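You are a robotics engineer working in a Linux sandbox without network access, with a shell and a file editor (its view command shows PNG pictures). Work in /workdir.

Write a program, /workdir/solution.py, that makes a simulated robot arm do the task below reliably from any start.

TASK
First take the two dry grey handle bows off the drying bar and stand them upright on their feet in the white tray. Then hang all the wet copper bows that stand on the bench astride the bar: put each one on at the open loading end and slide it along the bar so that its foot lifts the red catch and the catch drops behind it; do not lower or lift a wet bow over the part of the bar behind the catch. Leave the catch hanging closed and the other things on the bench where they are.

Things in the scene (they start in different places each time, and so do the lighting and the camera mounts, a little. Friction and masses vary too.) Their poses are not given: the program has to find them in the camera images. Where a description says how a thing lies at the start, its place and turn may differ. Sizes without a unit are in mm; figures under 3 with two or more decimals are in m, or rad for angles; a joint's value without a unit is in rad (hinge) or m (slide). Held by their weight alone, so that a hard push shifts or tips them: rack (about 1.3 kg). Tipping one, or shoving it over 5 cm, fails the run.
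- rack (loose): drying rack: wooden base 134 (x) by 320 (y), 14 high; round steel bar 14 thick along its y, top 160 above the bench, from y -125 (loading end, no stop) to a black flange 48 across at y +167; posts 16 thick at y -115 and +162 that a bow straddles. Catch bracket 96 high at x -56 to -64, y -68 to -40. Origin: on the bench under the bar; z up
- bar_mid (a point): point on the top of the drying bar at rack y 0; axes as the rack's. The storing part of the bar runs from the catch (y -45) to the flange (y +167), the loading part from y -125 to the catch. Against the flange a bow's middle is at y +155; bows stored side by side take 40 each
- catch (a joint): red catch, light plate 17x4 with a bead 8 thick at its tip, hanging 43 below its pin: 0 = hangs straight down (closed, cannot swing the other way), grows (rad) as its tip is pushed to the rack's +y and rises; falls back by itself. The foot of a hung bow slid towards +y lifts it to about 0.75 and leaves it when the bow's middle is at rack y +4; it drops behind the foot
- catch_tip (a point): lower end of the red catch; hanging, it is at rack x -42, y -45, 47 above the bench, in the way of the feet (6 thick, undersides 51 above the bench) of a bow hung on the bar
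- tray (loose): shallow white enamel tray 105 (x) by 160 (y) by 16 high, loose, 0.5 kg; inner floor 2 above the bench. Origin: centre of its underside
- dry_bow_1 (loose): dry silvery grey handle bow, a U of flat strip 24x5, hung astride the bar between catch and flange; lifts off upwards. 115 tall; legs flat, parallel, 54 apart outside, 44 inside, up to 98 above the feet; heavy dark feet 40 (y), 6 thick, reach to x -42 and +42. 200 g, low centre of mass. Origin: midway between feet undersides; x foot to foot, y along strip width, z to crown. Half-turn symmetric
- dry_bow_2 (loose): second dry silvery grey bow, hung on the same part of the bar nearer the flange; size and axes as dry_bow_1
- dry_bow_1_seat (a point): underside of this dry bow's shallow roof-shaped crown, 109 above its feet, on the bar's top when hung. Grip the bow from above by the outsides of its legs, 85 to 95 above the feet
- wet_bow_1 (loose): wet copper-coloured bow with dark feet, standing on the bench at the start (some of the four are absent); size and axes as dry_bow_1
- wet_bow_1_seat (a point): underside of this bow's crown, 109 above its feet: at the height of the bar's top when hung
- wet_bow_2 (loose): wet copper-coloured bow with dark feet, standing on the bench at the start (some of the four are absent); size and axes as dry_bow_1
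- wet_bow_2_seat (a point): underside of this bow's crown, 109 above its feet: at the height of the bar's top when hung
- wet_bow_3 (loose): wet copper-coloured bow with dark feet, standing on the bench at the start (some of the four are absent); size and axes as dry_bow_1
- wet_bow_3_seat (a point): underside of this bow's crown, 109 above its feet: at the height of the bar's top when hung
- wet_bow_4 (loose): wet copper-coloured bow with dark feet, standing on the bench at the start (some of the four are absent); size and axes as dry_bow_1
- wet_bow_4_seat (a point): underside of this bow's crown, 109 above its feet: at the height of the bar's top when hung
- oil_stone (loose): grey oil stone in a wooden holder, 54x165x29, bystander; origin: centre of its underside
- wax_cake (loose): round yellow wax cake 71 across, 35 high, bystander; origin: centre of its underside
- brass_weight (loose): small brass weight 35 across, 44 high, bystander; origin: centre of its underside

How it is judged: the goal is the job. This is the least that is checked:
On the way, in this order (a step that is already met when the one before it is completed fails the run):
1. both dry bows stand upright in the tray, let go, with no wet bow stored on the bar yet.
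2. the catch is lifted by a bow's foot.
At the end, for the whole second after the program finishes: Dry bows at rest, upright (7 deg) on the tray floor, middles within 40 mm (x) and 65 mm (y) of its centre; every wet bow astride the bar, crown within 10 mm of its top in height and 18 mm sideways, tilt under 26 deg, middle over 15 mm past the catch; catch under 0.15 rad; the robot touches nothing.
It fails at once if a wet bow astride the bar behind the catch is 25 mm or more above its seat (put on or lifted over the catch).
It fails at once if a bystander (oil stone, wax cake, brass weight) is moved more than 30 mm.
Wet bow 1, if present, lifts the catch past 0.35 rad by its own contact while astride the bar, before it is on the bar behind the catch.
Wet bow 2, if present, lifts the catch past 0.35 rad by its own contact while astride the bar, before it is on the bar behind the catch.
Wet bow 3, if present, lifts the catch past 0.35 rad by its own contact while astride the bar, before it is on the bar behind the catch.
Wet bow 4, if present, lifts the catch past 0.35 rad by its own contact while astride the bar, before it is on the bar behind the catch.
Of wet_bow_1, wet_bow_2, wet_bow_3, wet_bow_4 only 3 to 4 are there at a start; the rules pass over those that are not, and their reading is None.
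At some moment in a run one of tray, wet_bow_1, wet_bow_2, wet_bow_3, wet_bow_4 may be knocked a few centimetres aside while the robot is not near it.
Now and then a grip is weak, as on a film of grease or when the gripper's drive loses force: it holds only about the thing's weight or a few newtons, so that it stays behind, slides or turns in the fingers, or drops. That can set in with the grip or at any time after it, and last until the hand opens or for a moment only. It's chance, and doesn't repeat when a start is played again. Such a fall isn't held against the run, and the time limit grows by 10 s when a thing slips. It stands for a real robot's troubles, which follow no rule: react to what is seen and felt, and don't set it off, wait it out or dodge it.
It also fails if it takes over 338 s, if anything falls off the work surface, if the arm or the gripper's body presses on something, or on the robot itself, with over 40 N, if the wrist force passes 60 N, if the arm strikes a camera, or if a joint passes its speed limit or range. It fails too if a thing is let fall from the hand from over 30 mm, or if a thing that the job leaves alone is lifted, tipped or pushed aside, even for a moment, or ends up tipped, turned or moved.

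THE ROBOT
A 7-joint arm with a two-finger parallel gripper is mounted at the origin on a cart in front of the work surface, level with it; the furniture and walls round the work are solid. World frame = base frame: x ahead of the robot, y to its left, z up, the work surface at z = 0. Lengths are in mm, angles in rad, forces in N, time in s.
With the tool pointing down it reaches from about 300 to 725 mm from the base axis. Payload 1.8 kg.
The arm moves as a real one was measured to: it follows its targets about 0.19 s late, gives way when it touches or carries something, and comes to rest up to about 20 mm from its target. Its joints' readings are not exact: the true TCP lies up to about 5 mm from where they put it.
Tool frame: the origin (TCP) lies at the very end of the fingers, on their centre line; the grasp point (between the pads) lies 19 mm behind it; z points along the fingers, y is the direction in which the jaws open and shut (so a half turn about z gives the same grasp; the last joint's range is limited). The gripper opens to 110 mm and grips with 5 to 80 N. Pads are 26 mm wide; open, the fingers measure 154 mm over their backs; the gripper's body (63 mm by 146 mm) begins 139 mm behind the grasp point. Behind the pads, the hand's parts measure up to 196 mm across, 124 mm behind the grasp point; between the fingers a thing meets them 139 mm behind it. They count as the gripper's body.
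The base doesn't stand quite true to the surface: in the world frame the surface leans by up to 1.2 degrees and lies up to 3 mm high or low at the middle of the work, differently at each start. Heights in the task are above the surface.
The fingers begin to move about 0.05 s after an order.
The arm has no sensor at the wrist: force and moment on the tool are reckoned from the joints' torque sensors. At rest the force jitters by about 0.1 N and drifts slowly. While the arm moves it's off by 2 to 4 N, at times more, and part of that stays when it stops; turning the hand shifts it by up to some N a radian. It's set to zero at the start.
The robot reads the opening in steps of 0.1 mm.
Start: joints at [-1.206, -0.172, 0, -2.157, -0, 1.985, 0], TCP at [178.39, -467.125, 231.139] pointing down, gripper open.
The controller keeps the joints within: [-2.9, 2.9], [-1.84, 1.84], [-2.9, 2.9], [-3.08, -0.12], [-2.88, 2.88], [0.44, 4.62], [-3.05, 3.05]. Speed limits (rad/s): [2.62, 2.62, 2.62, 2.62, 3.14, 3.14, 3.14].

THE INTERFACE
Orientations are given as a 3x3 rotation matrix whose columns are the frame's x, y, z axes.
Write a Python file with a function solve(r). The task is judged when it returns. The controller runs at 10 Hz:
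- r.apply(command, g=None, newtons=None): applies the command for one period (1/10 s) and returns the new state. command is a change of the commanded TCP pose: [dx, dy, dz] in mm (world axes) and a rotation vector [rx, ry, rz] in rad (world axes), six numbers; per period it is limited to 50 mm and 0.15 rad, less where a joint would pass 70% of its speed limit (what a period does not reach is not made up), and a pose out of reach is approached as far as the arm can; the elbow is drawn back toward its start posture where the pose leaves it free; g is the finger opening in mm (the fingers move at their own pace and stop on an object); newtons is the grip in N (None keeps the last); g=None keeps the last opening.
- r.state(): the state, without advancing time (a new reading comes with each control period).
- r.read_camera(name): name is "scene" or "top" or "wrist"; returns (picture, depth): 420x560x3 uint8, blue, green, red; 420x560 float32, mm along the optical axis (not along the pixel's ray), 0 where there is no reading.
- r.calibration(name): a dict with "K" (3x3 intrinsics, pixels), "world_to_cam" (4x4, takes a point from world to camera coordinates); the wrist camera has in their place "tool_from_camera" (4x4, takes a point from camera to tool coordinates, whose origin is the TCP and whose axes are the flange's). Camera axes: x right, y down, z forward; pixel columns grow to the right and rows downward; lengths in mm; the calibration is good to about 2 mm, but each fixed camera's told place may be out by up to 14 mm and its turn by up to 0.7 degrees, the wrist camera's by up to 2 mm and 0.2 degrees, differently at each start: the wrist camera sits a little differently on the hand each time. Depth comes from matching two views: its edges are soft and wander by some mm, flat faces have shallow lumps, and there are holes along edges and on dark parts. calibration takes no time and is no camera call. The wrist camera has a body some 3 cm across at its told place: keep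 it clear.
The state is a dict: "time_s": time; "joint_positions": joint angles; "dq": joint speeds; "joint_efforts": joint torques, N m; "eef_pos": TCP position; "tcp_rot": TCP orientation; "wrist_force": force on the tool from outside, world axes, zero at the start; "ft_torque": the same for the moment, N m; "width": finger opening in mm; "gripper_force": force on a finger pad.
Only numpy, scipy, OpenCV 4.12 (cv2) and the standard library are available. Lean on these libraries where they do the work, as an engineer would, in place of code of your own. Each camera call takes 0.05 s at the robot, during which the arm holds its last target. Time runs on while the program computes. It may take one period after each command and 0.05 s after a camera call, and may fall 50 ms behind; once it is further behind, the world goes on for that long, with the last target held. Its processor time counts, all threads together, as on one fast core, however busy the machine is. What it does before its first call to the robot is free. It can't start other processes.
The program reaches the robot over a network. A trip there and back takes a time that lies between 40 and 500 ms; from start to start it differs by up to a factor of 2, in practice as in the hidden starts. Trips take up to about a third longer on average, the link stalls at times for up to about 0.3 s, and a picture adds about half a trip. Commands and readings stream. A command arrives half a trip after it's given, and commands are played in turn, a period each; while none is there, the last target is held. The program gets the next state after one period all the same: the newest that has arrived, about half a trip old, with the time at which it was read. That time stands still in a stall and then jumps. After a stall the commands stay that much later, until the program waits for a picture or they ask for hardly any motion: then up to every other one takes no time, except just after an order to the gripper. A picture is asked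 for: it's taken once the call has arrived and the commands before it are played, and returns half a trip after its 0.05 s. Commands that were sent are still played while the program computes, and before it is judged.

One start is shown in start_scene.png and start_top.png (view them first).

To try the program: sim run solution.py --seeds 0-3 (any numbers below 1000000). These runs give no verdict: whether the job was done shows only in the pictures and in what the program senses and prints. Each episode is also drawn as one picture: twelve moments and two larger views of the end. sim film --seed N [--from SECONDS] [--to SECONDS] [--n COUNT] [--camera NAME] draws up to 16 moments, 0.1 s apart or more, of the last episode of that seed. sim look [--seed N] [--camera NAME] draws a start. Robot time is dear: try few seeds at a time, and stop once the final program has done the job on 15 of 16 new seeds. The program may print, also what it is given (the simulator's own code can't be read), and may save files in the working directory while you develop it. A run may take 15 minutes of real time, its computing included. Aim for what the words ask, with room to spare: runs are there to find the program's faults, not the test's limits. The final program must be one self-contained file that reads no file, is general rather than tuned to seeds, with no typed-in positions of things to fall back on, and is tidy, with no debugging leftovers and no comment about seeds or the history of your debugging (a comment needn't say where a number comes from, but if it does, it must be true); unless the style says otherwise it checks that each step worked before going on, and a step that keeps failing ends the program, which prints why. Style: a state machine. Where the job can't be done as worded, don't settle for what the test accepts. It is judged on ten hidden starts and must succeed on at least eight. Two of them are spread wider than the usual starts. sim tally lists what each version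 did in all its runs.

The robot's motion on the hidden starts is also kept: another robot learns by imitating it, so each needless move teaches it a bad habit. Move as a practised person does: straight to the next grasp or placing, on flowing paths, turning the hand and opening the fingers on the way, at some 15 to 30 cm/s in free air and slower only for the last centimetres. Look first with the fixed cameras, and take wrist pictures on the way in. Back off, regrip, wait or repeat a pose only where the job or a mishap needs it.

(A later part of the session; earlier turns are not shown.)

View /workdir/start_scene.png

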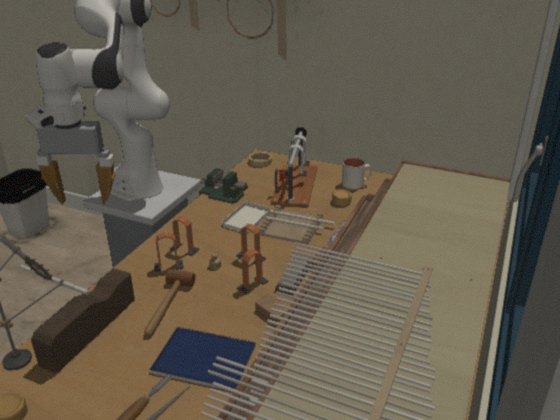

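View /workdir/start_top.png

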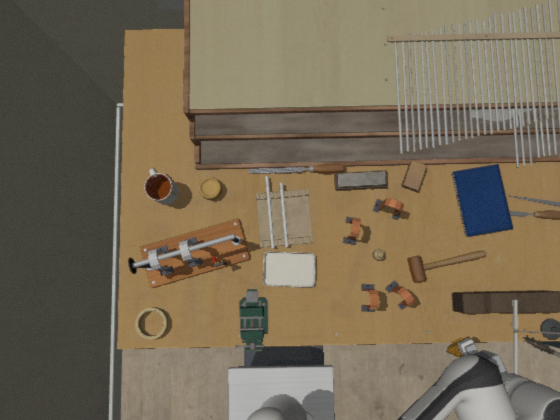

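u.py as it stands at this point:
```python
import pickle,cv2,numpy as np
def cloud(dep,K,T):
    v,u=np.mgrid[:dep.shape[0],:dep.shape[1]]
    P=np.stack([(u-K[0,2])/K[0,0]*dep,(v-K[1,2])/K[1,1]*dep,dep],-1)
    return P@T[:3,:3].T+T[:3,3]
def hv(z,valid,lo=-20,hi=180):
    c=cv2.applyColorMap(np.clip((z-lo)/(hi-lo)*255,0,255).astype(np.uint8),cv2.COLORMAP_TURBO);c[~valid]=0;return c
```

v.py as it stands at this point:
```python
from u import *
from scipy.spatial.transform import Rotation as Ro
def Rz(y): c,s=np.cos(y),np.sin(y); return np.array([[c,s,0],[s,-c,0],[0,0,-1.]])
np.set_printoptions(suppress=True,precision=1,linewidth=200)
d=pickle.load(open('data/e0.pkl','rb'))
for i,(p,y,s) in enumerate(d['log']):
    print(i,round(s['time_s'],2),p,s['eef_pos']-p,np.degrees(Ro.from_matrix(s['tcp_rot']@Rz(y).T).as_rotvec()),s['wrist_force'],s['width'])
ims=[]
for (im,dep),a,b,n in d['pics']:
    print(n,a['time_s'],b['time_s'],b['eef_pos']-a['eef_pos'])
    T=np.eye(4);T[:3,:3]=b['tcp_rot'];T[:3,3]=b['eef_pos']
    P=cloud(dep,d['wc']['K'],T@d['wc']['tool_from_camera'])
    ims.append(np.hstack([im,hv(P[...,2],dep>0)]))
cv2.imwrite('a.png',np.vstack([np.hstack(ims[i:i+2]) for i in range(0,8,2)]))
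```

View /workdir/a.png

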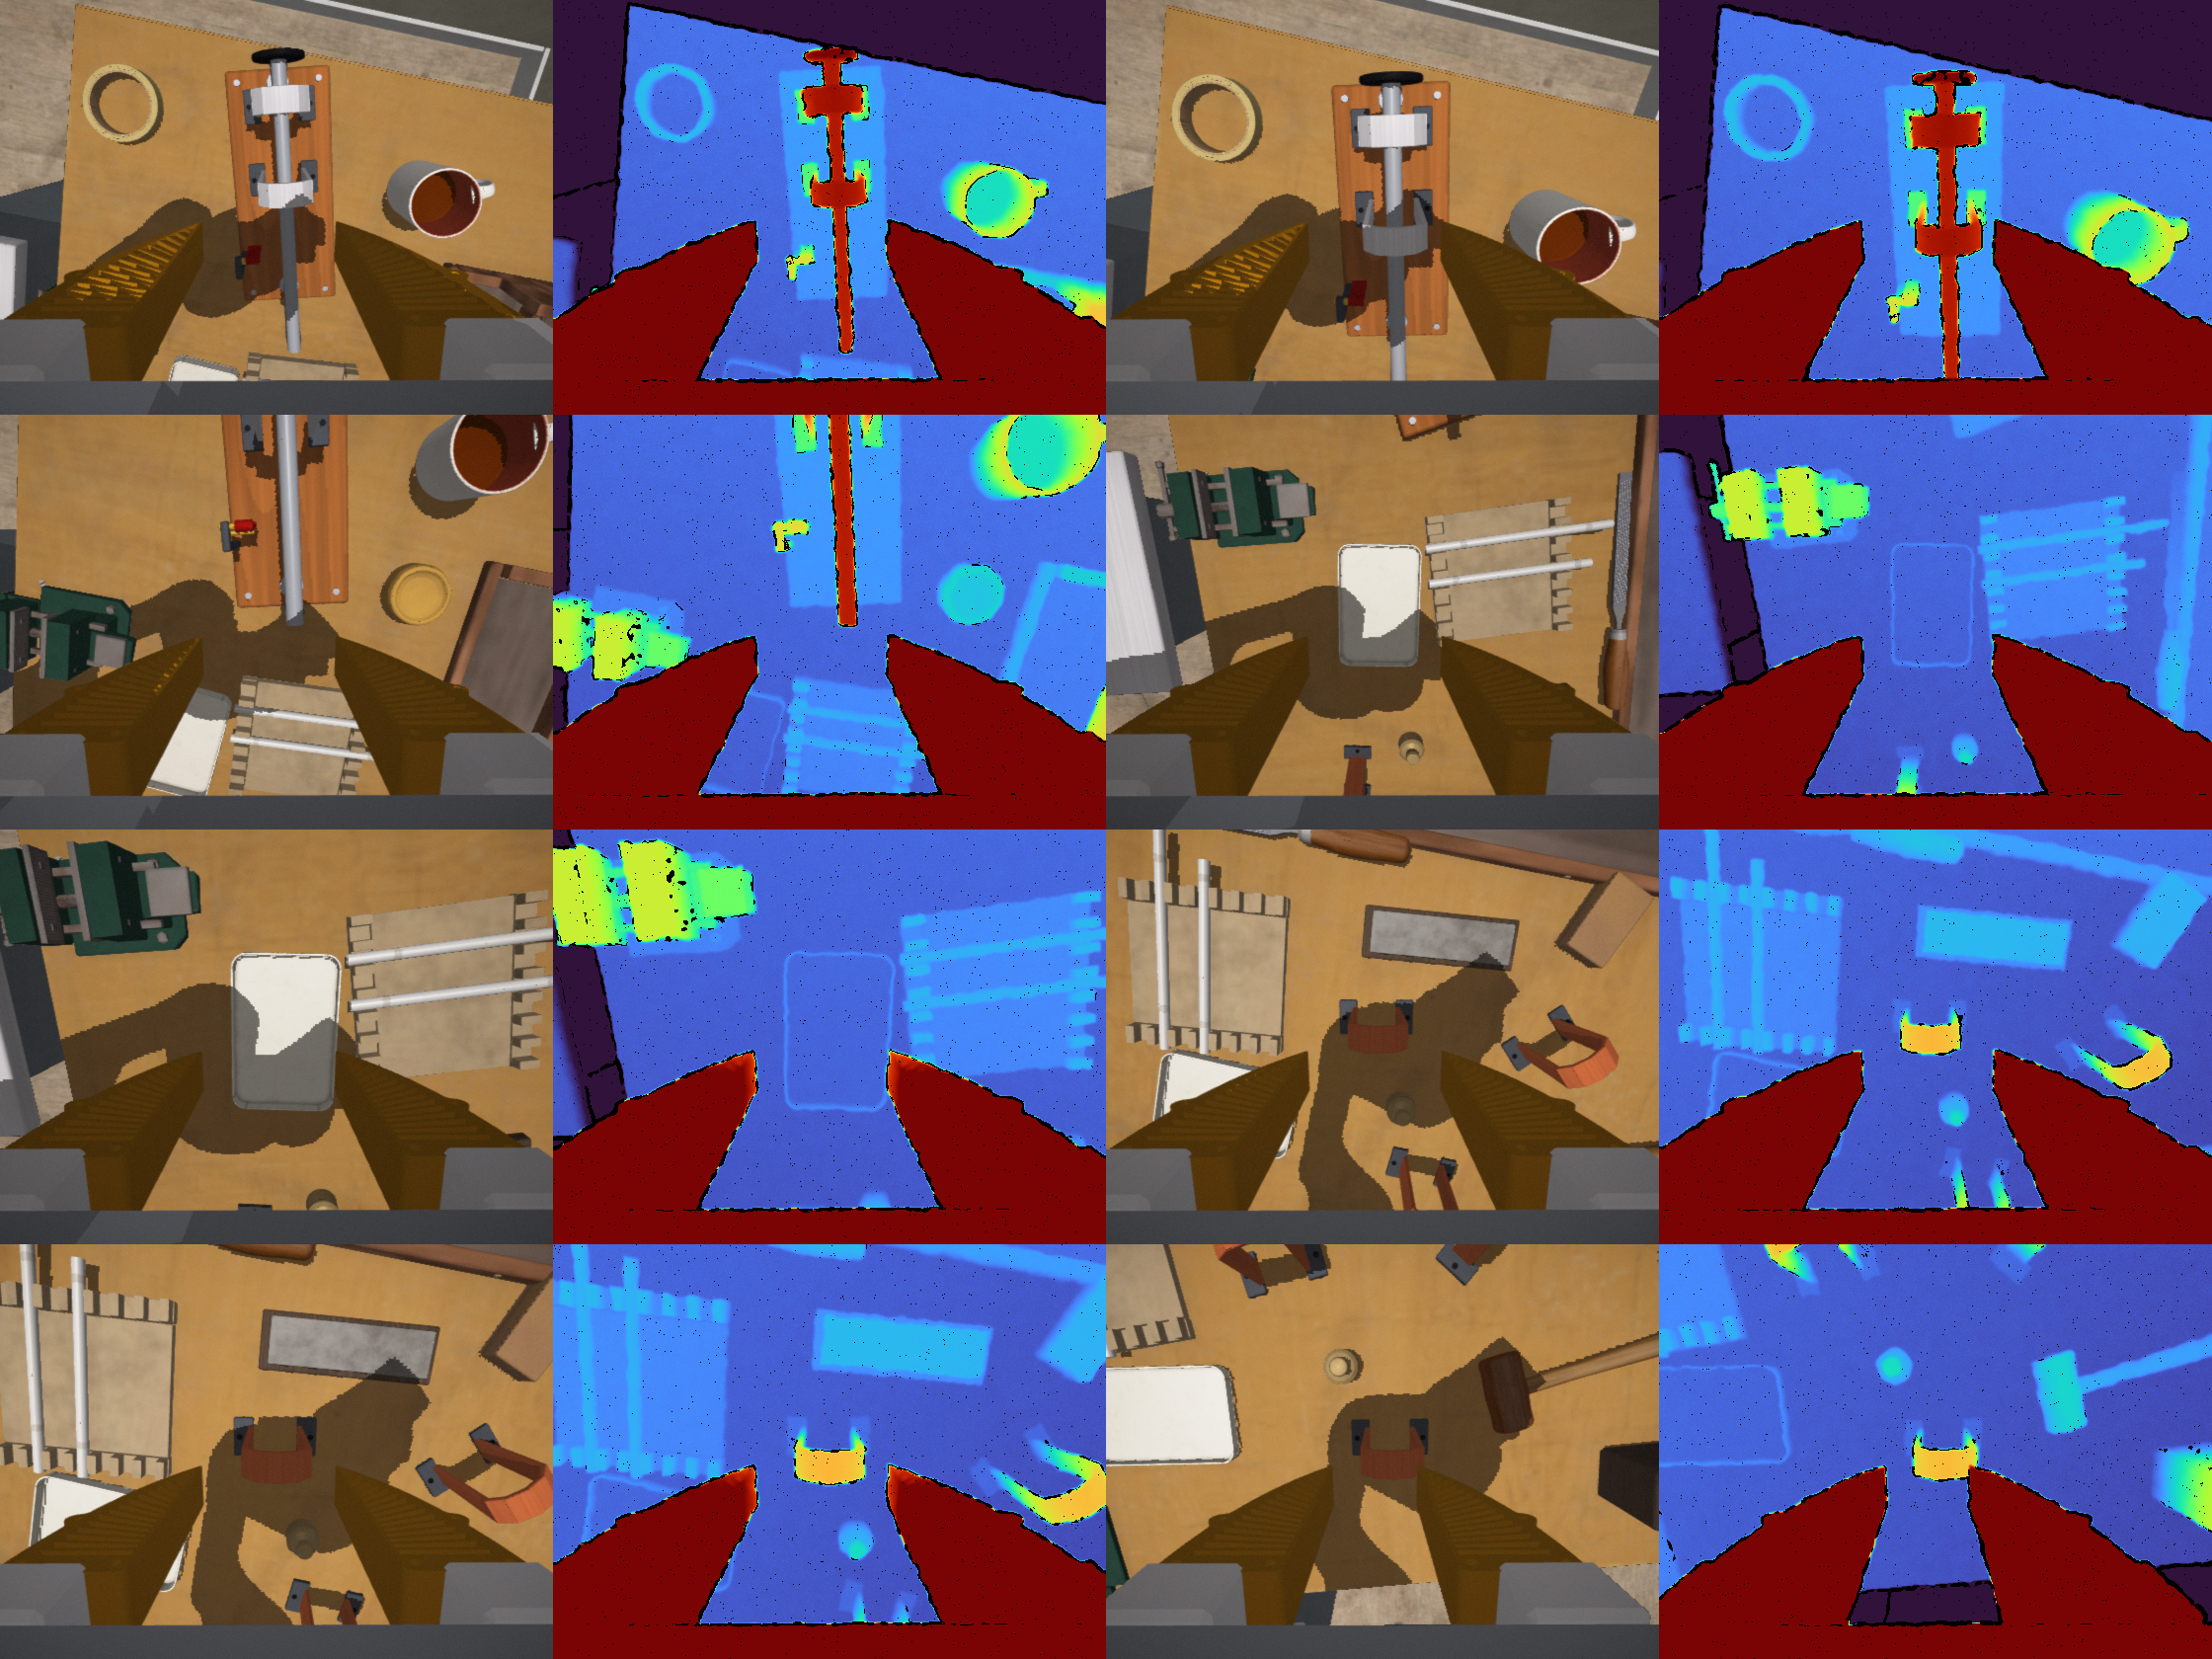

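```bash
cd /workdir; cat >> u.py <<'E'
from scipy.spatial.transform import Rotation as Ro
def Rz(y): c,s=np.cos(y),np.sin(y); return np.array([[c,s,0],[s,-c,0],[0,0,-1.]])
np.set_printoptions(suppress=True,precision=2,linewidth=200)
DH=[(0,333,0),(0,0,-1),(0,316,1),(82.5,0,1),(-82.5,384,-1),(0,0,1),(88,0,1)]
def fk(q,L=107):
    T=np.eye(4);Z=[];O=[]
    for (a,d,al),t in zip(DH,q):
        ca,sa=(1,0) if al==0 else (0,al);c,s=np.cos(t),np.sin(t)
        T=T@np.array([[c,-s,0,a],[s*ca,c*ca,-sa,-sa*d],[s*sa,c*sa,ca,ca*d],[0,0,0,1]]);Z.append(T[:3,2]);O.append(T[:3,3])
    p=T[:3,3]+L*T[:3,2];Z=np.array(Z)
    return p,T[:3,:3],np.vstack([np.cross(Z,p-np.array(O)).T/1000,Z.T])
E
cat > v.py <<'E'
from u import *
from scipy.optimize import least_squares
d=pickle.load(open('data/e0.pkl','rb'));log=d['log']
for i in (0,60,200,280):
    s=log[i][2];p,R,J=fk(s['joint_positions']);print(R.T@(s['eef_pos']-p),Ro.from_matrix(R.T@s['tcp_rot']).as_rotvec(),s['joint_positions'])
s=log[0][2];p,R,J=fk(s['joint_positions']);L=107+(R.T@(s['eef_pos']-p))[2];print(L)
# target joints
q0=np.array([-1.206,-0.172,0,-2.157,0,1.985,0]);q=q0.copy();Q=[]
for p,y,s in log:
    for it in range(3):
        pp,R,J=fk(q,L);e=np.r_[(p-pp)/1000,Ro.from_matrix(Rz(y)@R.T).as_rotvec()];Ji=np.linalg.pinv(J)
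        q=q+Ji@e+(0.05*(np.eye(7)-Ji@J)@(q0-q) if it==0 else 0)
    Q.append(q)
for i in (57,75,98,124,150,178,196,234,252,287):
    print(i,np.degrees(log[i][2]['joint_positions']-Q[i]),np.degrees(Q[i]-Q[i-18]).round(0),np.degrees(log[i][2]['joint_positions']).round(0))
import matplotlib; matplotlib.use('Agg'); import matplotlib.pyplot as plt
Q=np.array(Q);M=np.array([l[2]['joint_positions'] for l in log])
f,a=plt.subplots(7,1,figsize=(18,16))
for j in range(7):a[j].plot(np.degrees(Q[:,j]));a[j].plot(np.degrees(M[4:,j]))
plt.savefig('a.png')
E
python3 v.py
```

```text
[  0.   -0.  241.3] [ 0.  0. -0.] [-1.21 -0.17  0.   -2.16 -0.    1.98 -0.  ]
[  0.    0.  241.3] [0. 0. 0.] [ 0.32  0.12  0.28 -1.68 -0.03  1.8  -1.15]
[  0.    0.  241.3] [ 0.  0. -0.] [-0.02 -0.23 -0.07 -2.44 -0.04  2.19 -1.56]
[  0.   -0.  241.3] [ 0.  0. -0.] [-0.5  -0.09 -0.12 -2.21 -0.    2.09 -0.5 ]
348.3000000000002
57 [ 28.06  -4.07 -31.6   -2.32   6.71   1.99  -3.41] [  9.  19.  12.  17. -14.  -4.  -6.] [ 16.   7.  19. -97.  -2. 103. -65.]
75 [ 35.49  -4.52 -40.16  -0.13  10.76   0.04  -7.81] [ 3.  5.  0. -5. -4.  7.  5.] [ 26.  11.  10. -99.  -2. 108. -65.]
98 [ 46.39   0.94 -46.86   1.24   0.66  -1.26  -0.06] [-11.  -9.  -5.  -7.   7.   2. -19.] [  20.    3.   -2. -109.   -1.  111.  -82.]
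124 [ 45.7    0.16 -46.48   0.57   1.35  -1.01  -1.45] [ 0.  0.  0.  0. -0. -0.  1.] [  20.    3.   -1. -109.   -1.  111.  -82.]
150 [ 45.75  -0.82 -46.79  -0.76   2.09   0.06  -1.81] [-0. -0.  0.  1.  0. -1. -0.] [  19.    3.   -1. -109.   -1.  111.  -82.]
178 [ 32.09   2.52 -28.42   0.27  -9.57   0.93   9.26] [  2.  -8. -16.  -7.  -1.  -2.  -6.] [   4.  -18.   -8. -128.   -2.  110.  -89.]
196 [ 25.73   1.38 -24.85   0.09  -8.32  -0.78   7.  ] [  2.   6.  -0. -11.  -1.  17.   1.] [  -0.  -13.   -5. -140.   -2.  125.  -89.]
234 [ 24.32  -1.5  -26.64  -2.15   5.81   1.75  -4.93] [-5. 17.  2. 19. -7. -3. 38.] [ -15.   13.   -5. -102.    0.  114.  -29.]
252 [ 23.85  -0.85 -26.1    0.18   7.63  -0.87  -5.9 ] [-2.  3.  2. -4. -2.  6.  1.] [ -17.   16.   -3. -104.    0.  118.  -29.]
287 [ 21.75   1.72 -20.98   1.03  -2.29  -1.18   2.97] [ 0. -1. -1. -1.  0. -0. -1.] [ -30.   -5.   -6. -127.   -0.  120.  -29.]
Traceback (most recent call last):
  File "/workdir/v.py", line 16, in <module>
    import matplotlib; matplotlib.use('Agg'); import matplotlib.pyplot as plt
    ^^^^^^^^^^^^^^^^^
ModuleNotFoundError: No module named 'matplotlib'
```

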